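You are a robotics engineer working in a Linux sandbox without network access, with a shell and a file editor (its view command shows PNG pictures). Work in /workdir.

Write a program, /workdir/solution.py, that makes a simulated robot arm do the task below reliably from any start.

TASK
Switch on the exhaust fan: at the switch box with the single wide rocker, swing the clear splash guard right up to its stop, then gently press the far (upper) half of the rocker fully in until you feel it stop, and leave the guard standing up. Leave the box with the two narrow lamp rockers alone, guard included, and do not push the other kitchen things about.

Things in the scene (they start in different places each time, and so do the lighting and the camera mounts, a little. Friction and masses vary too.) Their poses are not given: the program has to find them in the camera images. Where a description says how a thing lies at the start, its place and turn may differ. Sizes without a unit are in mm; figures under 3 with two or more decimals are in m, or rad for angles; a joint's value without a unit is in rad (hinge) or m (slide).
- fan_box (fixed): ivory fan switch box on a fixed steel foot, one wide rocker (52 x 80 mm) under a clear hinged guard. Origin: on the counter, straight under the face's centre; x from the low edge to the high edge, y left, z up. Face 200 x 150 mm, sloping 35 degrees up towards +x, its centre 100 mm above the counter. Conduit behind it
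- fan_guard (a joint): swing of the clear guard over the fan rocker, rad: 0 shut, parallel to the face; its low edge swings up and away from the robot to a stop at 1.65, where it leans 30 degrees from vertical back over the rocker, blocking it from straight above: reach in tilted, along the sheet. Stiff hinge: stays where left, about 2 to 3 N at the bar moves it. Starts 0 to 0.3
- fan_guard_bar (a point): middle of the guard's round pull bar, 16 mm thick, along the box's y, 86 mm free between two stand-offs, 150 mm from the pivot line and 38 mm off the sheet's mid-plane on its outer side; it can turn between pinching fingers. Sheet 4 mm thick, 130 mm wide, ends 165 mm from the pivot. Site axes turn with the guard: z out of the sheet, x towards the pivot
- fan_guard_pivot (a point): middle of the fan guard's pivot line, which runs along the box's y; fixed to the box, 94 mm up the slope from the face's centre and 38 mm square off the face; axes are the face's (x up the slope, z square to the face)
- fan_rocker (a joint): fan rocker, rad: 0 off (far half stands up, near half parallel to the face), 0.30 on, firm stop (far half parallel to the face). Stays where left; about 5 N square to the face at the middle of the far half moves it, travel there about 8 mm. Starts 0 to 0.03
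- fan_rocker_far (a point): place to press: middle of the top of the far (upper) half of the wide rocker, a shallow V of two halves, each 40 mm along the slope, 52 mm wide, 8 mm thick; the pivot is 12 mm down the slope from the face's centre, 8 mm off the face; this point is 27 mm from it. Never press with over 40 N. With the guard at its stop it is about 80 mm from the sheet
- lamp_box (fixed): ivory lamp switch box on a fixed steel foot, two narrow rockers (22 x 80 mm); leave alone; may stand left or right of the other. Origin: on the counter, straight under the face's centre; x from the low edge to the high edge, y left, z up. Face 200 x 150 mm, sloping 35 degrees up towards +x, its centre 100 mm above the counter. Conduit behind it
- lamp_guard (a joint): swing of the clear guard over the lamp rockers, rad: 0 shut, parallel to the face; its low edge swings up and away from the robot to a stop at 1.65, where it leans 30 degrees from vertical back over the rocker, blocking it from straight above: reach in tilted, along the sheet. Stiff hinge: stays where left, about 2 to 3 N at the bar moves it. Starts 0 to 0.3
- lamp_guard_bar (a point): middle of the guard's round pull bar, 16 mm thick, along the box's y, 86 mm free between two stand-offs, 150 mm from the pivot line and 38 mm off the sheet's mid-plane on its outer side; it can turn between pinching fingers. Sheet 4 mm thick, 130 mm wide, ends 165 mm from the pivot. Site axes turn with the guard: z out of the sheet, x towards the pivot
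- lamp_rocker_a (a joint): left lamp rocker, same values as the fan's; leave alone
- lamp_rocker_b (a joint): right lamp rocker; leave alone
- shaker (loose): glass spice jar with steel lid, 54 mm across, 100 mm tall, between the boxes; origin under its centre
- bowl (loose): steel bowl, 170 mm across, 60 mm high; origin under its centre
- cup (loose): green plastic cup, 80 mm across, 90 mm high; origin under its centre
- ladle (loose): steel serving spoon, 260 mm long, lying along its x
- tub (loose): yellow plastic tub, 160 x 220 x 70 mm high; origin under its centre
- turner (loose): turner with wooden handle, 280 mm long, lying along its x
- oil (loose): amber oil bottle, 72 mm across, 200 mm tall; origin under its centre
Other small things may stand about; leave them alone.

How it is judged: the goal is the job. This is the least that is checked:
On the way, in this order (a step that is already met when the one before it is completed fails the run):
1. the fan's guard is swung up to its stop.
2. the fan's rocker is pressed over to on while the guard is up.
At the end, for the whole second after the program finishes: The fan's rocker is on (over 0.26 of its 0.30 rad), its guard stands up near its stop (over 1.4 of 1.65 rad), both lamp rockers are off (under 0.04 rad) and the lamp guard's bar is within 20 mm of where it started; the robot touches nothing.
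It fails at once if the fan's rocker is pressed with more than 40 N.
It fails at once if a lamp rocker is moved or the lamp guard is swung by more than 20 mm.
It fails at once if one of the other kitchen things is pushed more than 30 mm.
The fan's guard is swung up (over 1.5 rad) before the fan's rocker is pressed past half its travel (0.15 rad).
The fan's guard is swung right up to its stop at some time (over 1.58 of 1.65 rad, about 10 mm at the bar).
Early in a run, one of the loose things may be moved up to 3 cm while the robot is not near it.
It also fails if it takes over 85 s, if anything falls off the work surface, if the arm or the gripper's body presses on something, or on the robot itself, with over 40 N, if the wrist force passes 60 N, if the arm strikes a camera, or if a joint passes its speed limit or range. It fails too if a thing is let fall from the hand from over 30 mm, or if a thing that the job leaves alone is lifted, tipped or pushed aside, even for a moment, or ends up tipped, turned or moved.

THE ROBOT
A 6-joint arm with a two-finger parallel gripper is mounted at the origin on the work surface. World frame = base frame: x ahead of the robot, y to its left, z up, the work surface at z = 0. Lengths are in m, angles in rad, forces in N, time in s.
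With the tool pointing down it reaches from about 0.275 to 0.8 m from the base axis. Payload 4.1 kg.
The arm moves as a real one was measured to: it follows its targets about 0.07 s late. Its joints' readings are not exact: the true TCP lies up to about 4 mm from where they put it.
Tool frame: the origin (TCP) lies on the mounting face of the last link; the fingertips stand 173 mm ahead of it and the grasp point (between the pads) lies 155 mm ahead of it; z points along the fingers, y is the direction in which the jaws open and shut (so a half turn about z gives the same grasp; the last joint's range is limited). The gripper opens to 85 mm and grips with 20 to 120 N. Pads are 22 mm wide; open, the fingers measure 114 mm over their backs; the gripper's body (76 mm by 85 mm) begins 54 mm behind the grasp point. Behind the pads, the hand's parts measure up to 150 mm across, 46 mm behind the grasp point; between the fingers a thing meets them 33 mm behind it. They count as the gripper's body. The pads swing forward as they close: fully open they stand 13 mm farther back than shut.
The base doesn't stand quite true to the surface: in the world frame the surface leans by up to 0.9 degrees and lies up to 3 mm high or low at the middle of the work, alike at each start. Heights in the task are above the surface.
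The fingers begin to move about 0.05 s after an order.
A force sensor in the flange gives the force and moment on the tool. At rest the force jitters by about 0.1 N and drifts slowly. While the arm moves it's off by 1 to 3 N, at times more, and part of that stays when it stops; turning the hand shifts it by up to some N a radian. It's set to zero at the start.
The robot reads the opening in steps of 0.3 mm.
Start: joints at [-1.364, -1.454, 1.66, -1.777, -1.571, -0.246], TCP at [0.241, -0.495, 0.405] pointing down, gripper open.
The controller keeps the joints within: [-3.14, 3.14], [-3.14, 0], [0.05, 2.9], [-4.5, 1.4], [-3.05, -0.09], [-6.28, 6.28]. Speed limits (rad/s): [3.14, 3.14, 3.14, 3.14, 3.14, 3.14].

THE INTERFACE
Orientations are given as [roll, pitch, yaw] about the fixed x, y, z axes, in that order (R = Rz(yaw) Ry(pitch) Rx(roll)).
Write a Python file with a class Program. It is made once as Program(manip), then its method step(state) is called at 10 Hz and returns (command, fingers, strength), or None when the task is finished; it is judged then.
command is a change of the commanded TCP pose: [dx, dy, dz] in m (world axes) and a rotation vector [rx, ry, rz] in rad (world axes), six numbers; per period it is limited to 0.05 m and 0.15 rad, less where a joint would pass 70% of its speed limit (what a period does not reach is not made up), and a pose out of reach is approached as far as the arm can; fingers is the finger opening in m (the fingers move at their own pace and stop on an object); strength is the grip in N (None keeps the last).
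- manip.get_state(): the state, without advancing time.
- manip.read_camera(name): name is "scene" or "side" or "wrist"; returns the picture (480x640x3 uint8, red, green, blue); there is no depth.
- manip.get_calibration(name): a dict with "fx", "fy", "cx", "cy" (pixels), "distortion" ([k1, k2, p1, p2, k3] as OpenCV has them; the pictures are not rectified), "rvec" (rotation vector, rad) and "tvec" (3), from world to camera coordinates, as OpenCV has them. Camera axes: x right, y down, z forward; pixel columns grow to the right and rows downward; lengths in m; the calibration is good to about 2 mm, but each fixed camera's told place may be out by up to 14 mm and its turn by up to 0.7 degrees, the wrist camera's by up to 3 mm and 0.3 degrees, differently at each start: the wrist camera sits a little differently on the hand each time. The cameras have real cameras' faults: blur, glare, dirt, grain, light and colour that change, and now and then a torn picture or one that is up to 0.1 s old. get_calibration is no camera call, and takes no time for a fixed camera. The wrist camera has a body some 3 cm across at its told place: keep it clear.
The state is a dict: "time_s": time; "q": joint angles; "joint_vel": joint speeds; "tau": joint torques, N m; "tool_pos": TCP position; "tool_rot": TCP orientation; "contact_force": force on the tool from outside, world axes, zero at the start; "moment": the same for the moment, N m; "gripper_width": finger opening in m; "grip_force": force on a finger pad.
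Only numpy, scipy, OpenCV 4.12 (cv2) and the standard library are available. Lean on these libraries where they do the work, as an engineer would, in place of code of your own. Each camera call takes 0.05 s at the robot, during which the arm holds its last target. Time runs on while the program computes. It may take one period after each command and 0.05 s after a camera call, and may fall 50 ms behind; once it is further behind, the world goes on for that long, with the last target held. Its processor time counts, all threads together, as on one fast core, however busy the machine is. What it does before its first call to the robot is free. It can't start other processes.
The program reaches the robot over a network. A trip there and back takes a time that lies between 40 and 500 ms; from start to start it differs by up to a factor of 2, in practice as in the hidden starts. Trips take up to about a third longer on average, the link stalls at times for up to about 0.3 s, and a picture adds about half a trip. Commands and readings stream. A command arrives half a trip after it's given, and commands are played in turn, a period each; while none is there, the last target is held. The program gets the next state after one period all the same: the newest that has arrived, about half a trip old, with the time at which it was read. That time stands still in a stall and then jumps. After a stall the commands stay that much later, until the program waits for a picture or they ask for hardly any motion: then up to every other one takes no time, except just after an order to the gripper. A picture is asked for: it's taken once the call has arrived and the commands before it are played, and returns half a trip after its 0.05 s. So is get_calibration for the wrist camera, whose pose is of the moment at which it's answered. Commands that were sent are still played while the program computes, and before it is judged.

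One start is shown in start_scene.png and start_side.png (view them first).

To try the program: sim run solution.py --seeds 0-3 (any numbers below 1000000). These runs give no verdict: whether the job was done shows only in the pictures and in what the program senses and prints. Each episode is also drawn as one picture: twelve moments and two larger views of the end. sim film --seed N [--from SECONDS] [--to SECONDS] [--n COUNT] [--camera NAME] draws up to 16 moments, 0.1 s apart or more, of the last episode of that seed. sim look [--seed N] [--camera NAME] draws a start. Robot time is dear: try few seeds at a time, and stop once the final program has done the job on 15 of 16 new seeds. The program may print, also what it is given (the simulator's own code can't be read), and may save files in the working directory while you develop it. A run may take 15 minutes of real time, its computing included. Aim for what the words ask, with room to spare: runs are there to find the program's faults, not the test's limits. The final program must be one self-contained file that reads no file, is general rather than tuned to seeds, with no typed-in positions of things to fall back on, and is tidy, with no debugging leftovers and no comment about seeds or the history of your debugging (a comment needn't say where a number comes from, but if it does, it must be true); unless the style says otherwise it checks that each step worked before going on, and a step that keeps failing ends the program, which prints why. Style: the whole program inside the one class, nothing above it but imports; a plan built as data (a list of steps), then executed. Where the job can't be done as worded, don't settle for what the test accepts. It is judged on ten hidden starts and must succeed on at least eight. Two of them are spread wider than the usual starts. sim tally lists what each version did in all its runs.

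View /workdir/start_scene.png

View /workdir/start_side.png

```bash
cd /workdir; ls -la; sim --help; sim run --help; sim look --help; sim film --help; nproc; python3 -c "import cv2,scipy;print(cv2.__version__,scipy.__version__)"
```

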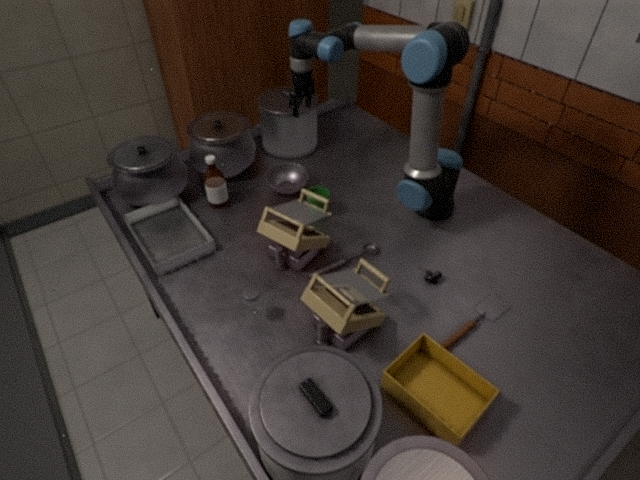

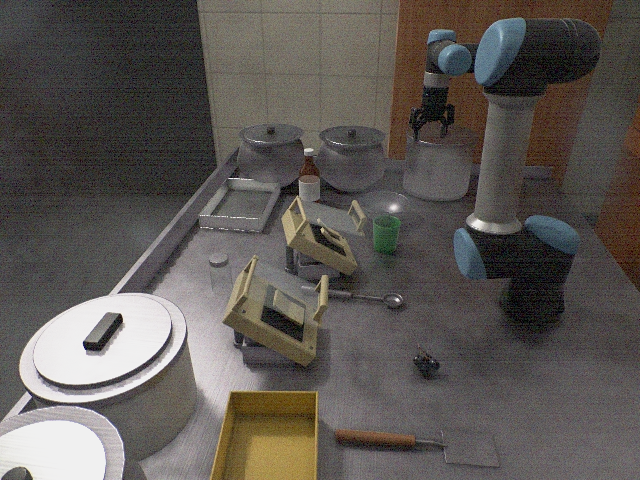

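```text
total 1216
drwxr-xr-x  3 agent agent   4096 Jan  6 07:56 .
drwxr-xr-x 23 root  root    4096 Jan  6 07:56 ..
drwxr-xr-x  2 agent agent   4096 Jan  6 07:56 pics
-rw-r--r--  1 agent agent 571138 Jan  1  1970 start_scene.png
-rw-r--r--  1 agent agent 657561 Jan  1  1970 start_side.png
usage: sim [-h] {run,look,film,tally} ...

positional arguments:
  {run,look,film,tally}

options:
  -h, --help            show this help message and exit
usage: sim run [-h] [--seeds SEEDS] [--film] program

positional arguments:
  program

options:
  -h, --help     show this help message and exit
  --seeds SEEDS
  --film
usage: sim look [-h] [--seed SEED] [--camera CAMERA]

options:
  -h, --help       show this help message and exit
  --seed SEED
  --camera CAMERA
usage: sim film [-h] [--seed SEED] [--from START] [--to STOP] [--n N]
                [--camera CAMERA]

options:
  -h, --help       show this help message and exit
  --seed SEED
  --from START
  --to STOP
  --n N
  --camera CAMERA
4
4.12.0 1.16.1
```

```bash
cd /workdir; for s in 1 2 3 4 5 6; do sim look --seed $s --camera scene; done; sim look --seed 1 --camera wrist; sim look --seed 1; ls pics; sim tally
```

```text
picture: /workdir/pics/look_1.png
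picture: /workdir/pics/look_2.png
picture: /workdir/pics/look_3.png
picture: /workdir/pics/look_4.png
picture: /workdir/pics/look_5.png
picture: /workdir/pics/look_6.png
picture: /workdir/pics/look_7.png
picture: /workdir/pics/look_8.png
look_1.png
look_2.png
look_3.png
look_4.png
look_5.png
look_6.png
look_7.png
look_8.png
no runs yet
```

```bash
cd /workdir; python3 -c "
import cv2,numpy as np
im=[cv2.imread(f'pics/look_{i}.png') for i in range(1,9)]
print([i.shape for i in im])
cv2.imwrite('m.png',np.vstack([np.hstack(im[0:3]),np.hstack(im[3:6])]))"
```

View /workdir/m.png

View /workdir/pics/look_7.png

```text
[(480, 640, 3), (480, 640, 3), (480, 640, 3), (480, 640, 3), (480, 640, 3), (480, 640, 3), (480, 640, 3), (480, 640, 3)]
```

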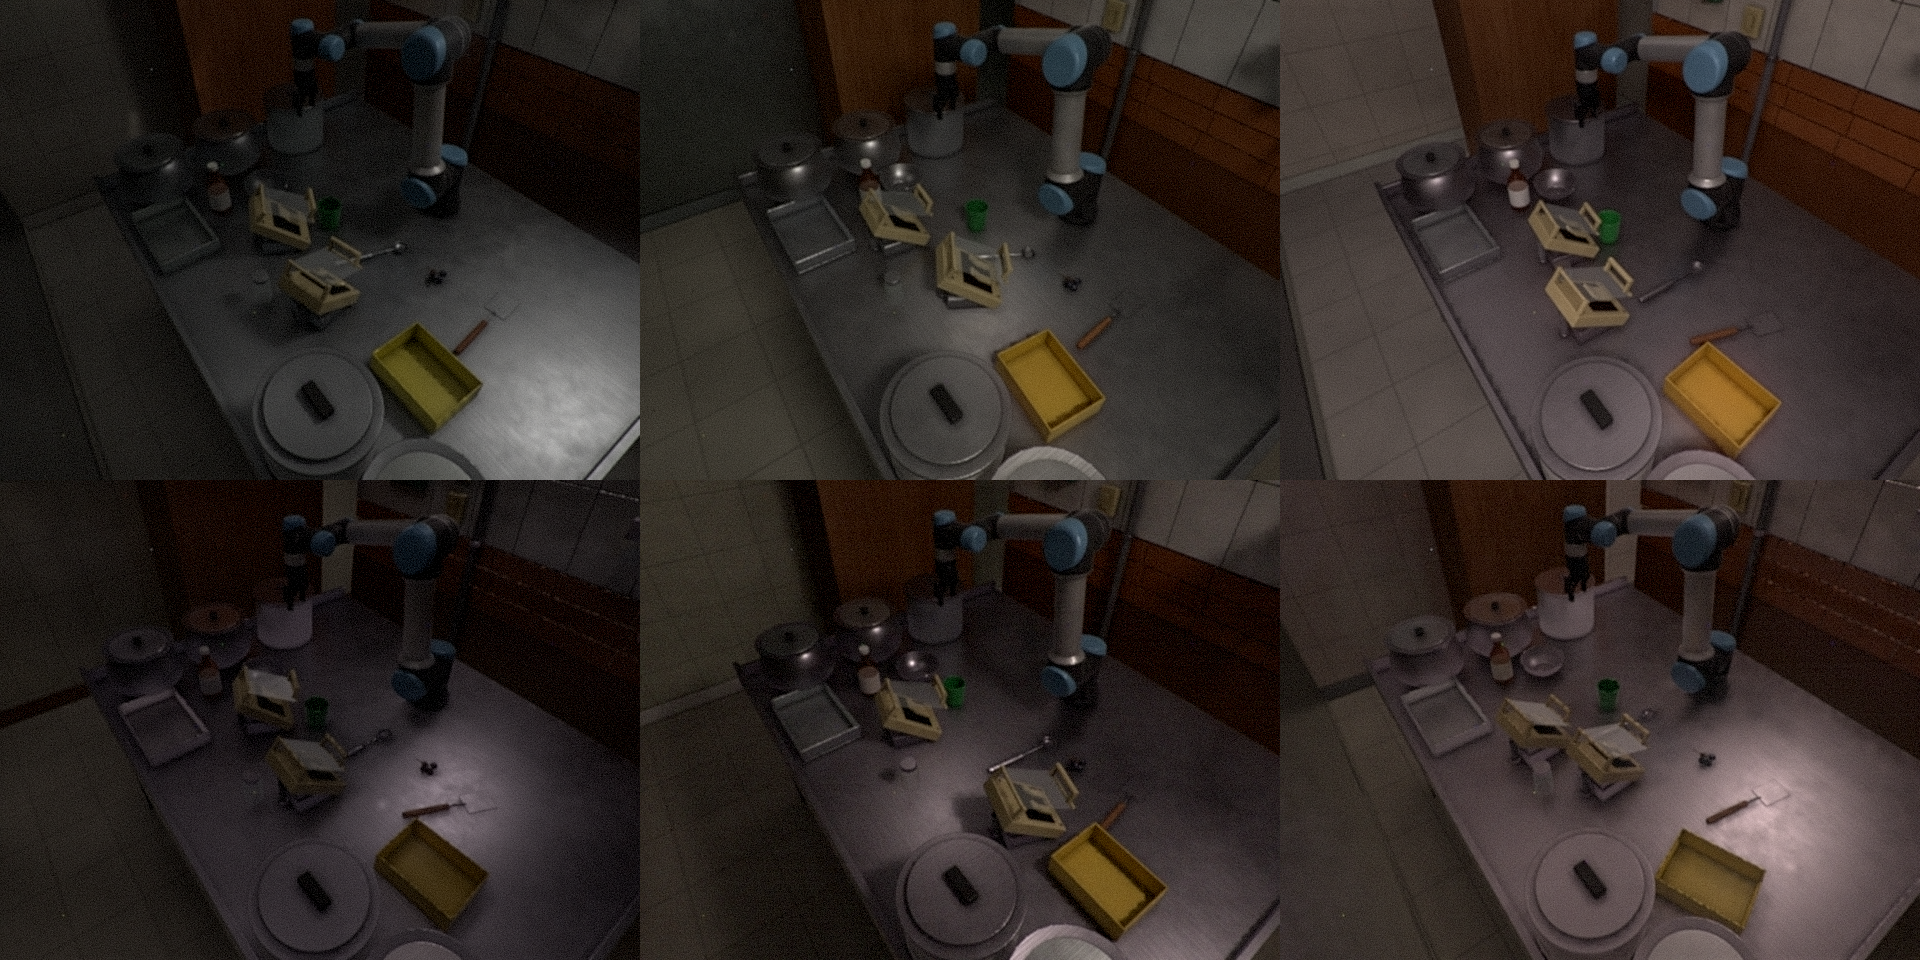

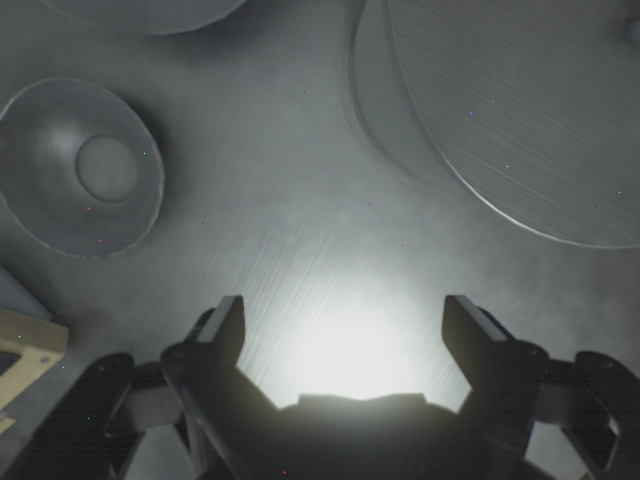

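```bash
cd /workdir; mkdir -p d; cat > probe.py <<'E'
import numpy as np, cv2, pickle
from scipy.spatial.transform import Rotation as R
class Program:
    def __init__(s,m): s.m=m
    def step(s,st):
        np.set_printoptions(precision=4,suppress=True)
        print(st)
        Rt=R.from_euler('xyz',st['tool_rot']).as_matrix() if np.size(st['tool_rot'])==3 else np.array(st['tool_rot'])
        print(Rt)
        for c in ['scene','side','wrist']:
            k=s.m.get_calibration(c); print(c,k)
            Rc=cv2.Rodrigues(np.array(k['rvec']))[0]; p=-Rc.T@np.array(k['tvec']); print(p, Rc.T)
            if c=='wrist': print(Rt.T@(p-st['tool_pos']), Rt.T@Rc.T)
            print(s.m.get_state()['time_s'])
        return None
E
sim run probe.py --seeds 1
```

```text
seed 1: ran (1.52 s)
  peaks (forces smoothed over 0.04 s; joint_speed as a share of its limit): {'wrist_N': 0.03, 'joint_speed': 0.0}
  printed:
    {'time_s': 0.0, 'q': array([-1.3641, -1.4535,  1.66  , -1.7773, -1.5708, -0.2461]), 'joint_vel': array([-0.0006,  0.0007, -0.0027, -0.0002,  0.0034,  0.0028]), 'tau': array([  0.1053, -28.4803, -22.5958,  -2.5076,   0.005 ,   0.0129]), 'tool_pos': array([ 0.2406, -0.4946,  0.4047]), 'tool_rot': array([ 3.1416, -0.    , -1.118 ]), 'contact_force': array([0., 0., 0.]), 'moment': array([0.0118, 0.0079, 0.0044]), 'grip_force': 0.0, 'gripper_width': 0.08553999999999999}
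    [[ 0.4375 -0.8992 -0.    ]
     [-0.8992 -0.4375 -0.    ]
     [ 0.      0.     -1.    ]]
    scene {'fx': 429.8, 'fy': 429.6, 'cx': 320.5, 'cy': 239.9, 'distortion': array([-0.028 ,  0.0185,  0.    ,  0.    ,  0.    ]), 'rvec': array([ 0.8408,  2.5883, -1.0899]), 'tvec': array([ 0.4443, -0.1476,  1.5726])}
    [1.0459 0.7532 1.0154] [[-0.8153  0.4234 -0.395 ]
     [ 0.5784  0.5639 -0.5895]
     [-0.0268 -0.7091 -0.7046]]
    0.0
    side {'fx': 463.7066666666666, 'fy': 463.8733333333333, 'cx': 321.42, 'cy': 239.59333333333333, 'distortion': array([ 0.0087, -0.0566, -0.0003,  0.0001,  0.0376]), 'rvec': array([ 0.1317, -2.6744,  1.5368]), 'tvec': array([0.4938, 0.1428, 1.1598])}
    [0.3942 0.975  0.7094] [[-0.9949 -0.0469  0.0894]
     [-0.1008  0.5012 -0.8594]
     [-0.0045 -0.8641 -0.5033]]
    0.0
    wrist {'fx': 333.73333333333335, 'fy': 338.46666666666664, 'cx': 319.5, 'cy': 239.5, 'distortion': array([-0.0428, -0.001 ,  0.    ,  0.    ,  0.    ]), 'rvec': array([-0.686 ,  2.9759,  0.4053]), 'tvec': array([0.0107, 0.4946, 0.5249])}
    [ 0.2799 -0.55    0.3735] [[-0.8991 -0.4218 -0.1173]
     [-0.4378  0.8663  0.2404]
     [ 0.0002  0.2675 -0.9636]]
    [ 0.067  -0.011   0.0312] [[ 0.0004 -0.9636 -0.2675]
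     [ 1.      0.0003  0.0003]
     [-0.0002 -0.2675  0.9636]]
    0.1167
1 run
```

```bash
cd /workdir; cat > probe.py <<'E'
import numpy as np, cv2, pickle, time, os
from scipy.spatial.transform import Rotation as R
class Program:
    def __init__(s,m):
        s.m=m; s.g=s.run(); s.data=[]; s.p=None
    def step(s,st):
        s.st=st
        if s.p is None: s.p=np.array(st['tool_pos']); s.r=R.from_euler('xyz',st['tool_rot'])
        return next(s.g,None)
    def move(s,p,r):
        p0,r0=s.p.copy(),s.r; w=(r*r0.inv()).as_rotvec(); d=np.array(p)-p0
        n=int(max(np.linalg.norm(d)/0.03,np.linalg.norm(w)/0.09,4)*1.5)
        a=np.diff((lambda t:3*t*t-2*t**3)(np.linspace(0,1,n+1)))
        for k in a: yield (np.r_[d*k,w*k],0.085,None)
        s.p=np.array(p); s.r=r
        for k in range(3): yield (np.zeros(6),0.085,None)
    def shot(s,c):
        im=s.m.read_camera(c); k=s.m.get_calibration(c); st=s.m.get_state()
        s.data.append((c,im,k,st)); print(c,st['time_s'],st['tool_pos']-s.p,st['q'].round(2),st['contact_force'].round(1))
    def ori(s,yaw,tilt,spin):
        return R.from_euler('z',yaw)*R.from_euler('y',-tilt)*R.from_euler('x',np.pi)*R.from_euler('z',spin)
    def run(s):
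        s.shot('scene'); s.shot('side')
        yield from s.move([0.42,-0.25,0.56],s.ori(-0.4,0.2,0))
        yield from s.move([0.35,0,0.62],s.ori(0,0.55,0))
        s.shot('wrist')
        for y in (0.18,-0.15):
            yield from s.move([0.33,y,0.45],s.ori(0,0.75,0))
            s.shot('wrist')
        pickle.dump(s.data,open('d/p%d.pk'%len(os.listdir('d')),'wb'))
E
sim run probe.py --seeds 1-2; ls d; python3 -c "
import pickle,cv2,numpy as np
rows=[np.hstack([d[1][...,::-1] for d in pickle.load(open(f'd/p{i}.pk','rb'))[2:]]) for i in range(2)]
cv2.imwrite('m.png',np.vstack(rows))"
```

View /workdir/m.png

```text
seed 1: ran (11.03 s)
  peaks (forces smoothed over 0.04 s; joint_speed as a share of its limit): {'wrist_N': 3.08, 'joint_speed': 0.39}
  printed:
    scene 0.2667 [0. 0. 0.] [-1.36 -1.45  1.66 -1.78 -1.57 -0.25] [-0.1  0.1  0. ]
    side 0.65 [-2.46270826e-07  1.17444575e-06 -1.20001161e-06] [-1.36 -1.45  1.66 -1.78 -1.57 -0.25] [0.  0.1 0. ]
    wrist 4.925 [-5.80410630e-07  2.30991842e-06 -3.95540669e-06] [-0.47 -2.05  1.75 -1.77 -1.33 -0.41] [-1.2  5.9  2.1]
    wrist 7.075 [ 1.22967954e-07  1.30520433e-06 -1.89261364e-06] [ 0.17 -1.97  2.22 -2.57 -1.68  0.12] [-1.8  6.   3.2]
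    wrist 9.6333 [ 4.74471967e-08  4.70966033e-07 -4.39463486e-07] [-0.98 -2.08  2.22 -2.2  -0.97 -0.83] [-1.5  6.4  2.3]
seed 2: ran (11.03 s)
  peaks (forces smoothed over 0.04 s; joint_speed as a share of its limit): {'wrist_N': 3.26, 'joint_speed': 0.39}
  printed:
    scene 0.2833 [-5.93464865e-06 -2.88737116e-06  0.00000000e+00] [-1.36 -1.45  1.66 -1.78 -1.57 -0.25] [-0.3  0.  -0.3]
    side 0.6333 [ 4.44215114e-07 -2.11842613e-06  5.80405660e-06] [-1.36 -1.45  1.66 -1.78 -1.57 -0.25] [0.  0.2 0. ]
    wrist 4.875 [-2.29560100e-07  5.45263552e-07  4.25441042e-06] [-0.47 -2.05  1.75 -1.77 -1.33 -0.41] [-0.1  1.7  1. ]
    wrist 7.0 [-2.03361123e-06  9.41873802e-07  8.61226788e-06] [ 0.17 -1.97  2.22 -2.57 -1.68  0.12] [-1.6  2.   0.9]
    wrist 9.6167 [-5.39581908e-07 -3.52234073e-06  6.33743560e-06] [-0.98 -2.08  2.22 -2.2  -0.97 -0.83] [-1.   2.5  0.5]
seed 1 drawn, picture: /workdir/pics/film_3_1.png
seed 2 drawn, picture: /workdir/pics/film_3_2.png
2 run
p0.pk
p1.pk
```

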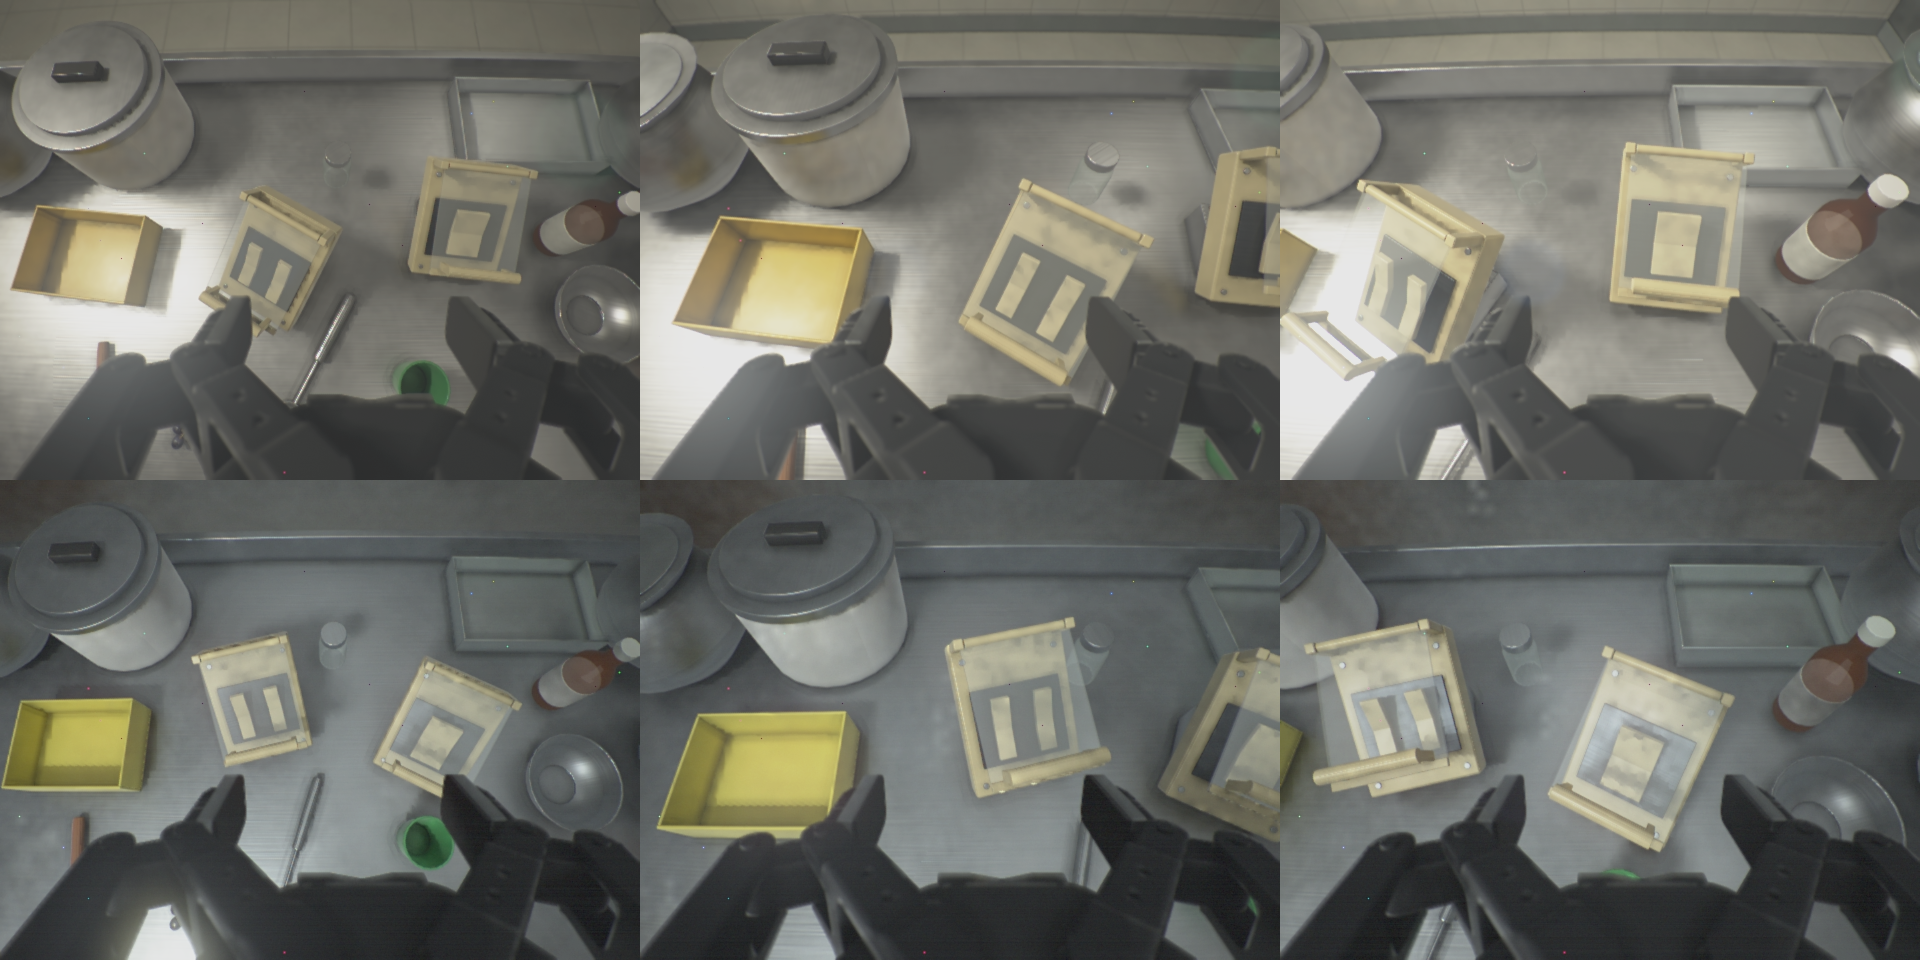

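```bash
cd /workdir; cat > z.py <<'E'
import pickle,cv2,numpy as np
a=pickle.load(open('d/p0.pk','rb'));b=pickle.load(open('d/p1.pk','rb'))
crops=[a[4][1][120:340,290:510],b[4][1][160:380,250:470],a[4][1][170:390,0:220],b[3][1][120:340,280:500]]
t=[cv2.resize(c[...,::-1],None,fx=2.3,fy=2.3,interpolation=cv2.INTER_CUBIC) for c in crops]
y=[]
for c in t:
    f=c.astype(float); v=((f[...,2]+f[...,1])/2-f[...,0])/(f.mean(2)+10); y.append(cv2.cvtColor(np.clip(v*500+60,0,255).astype('u1'),cv2.COLOR_GRAY2BGR))
cv2.imwrite('m.png',np.vstack([np.hstack(t),np.hstack(y)]))
E
python3 z.py
```

View /workdir/m.png

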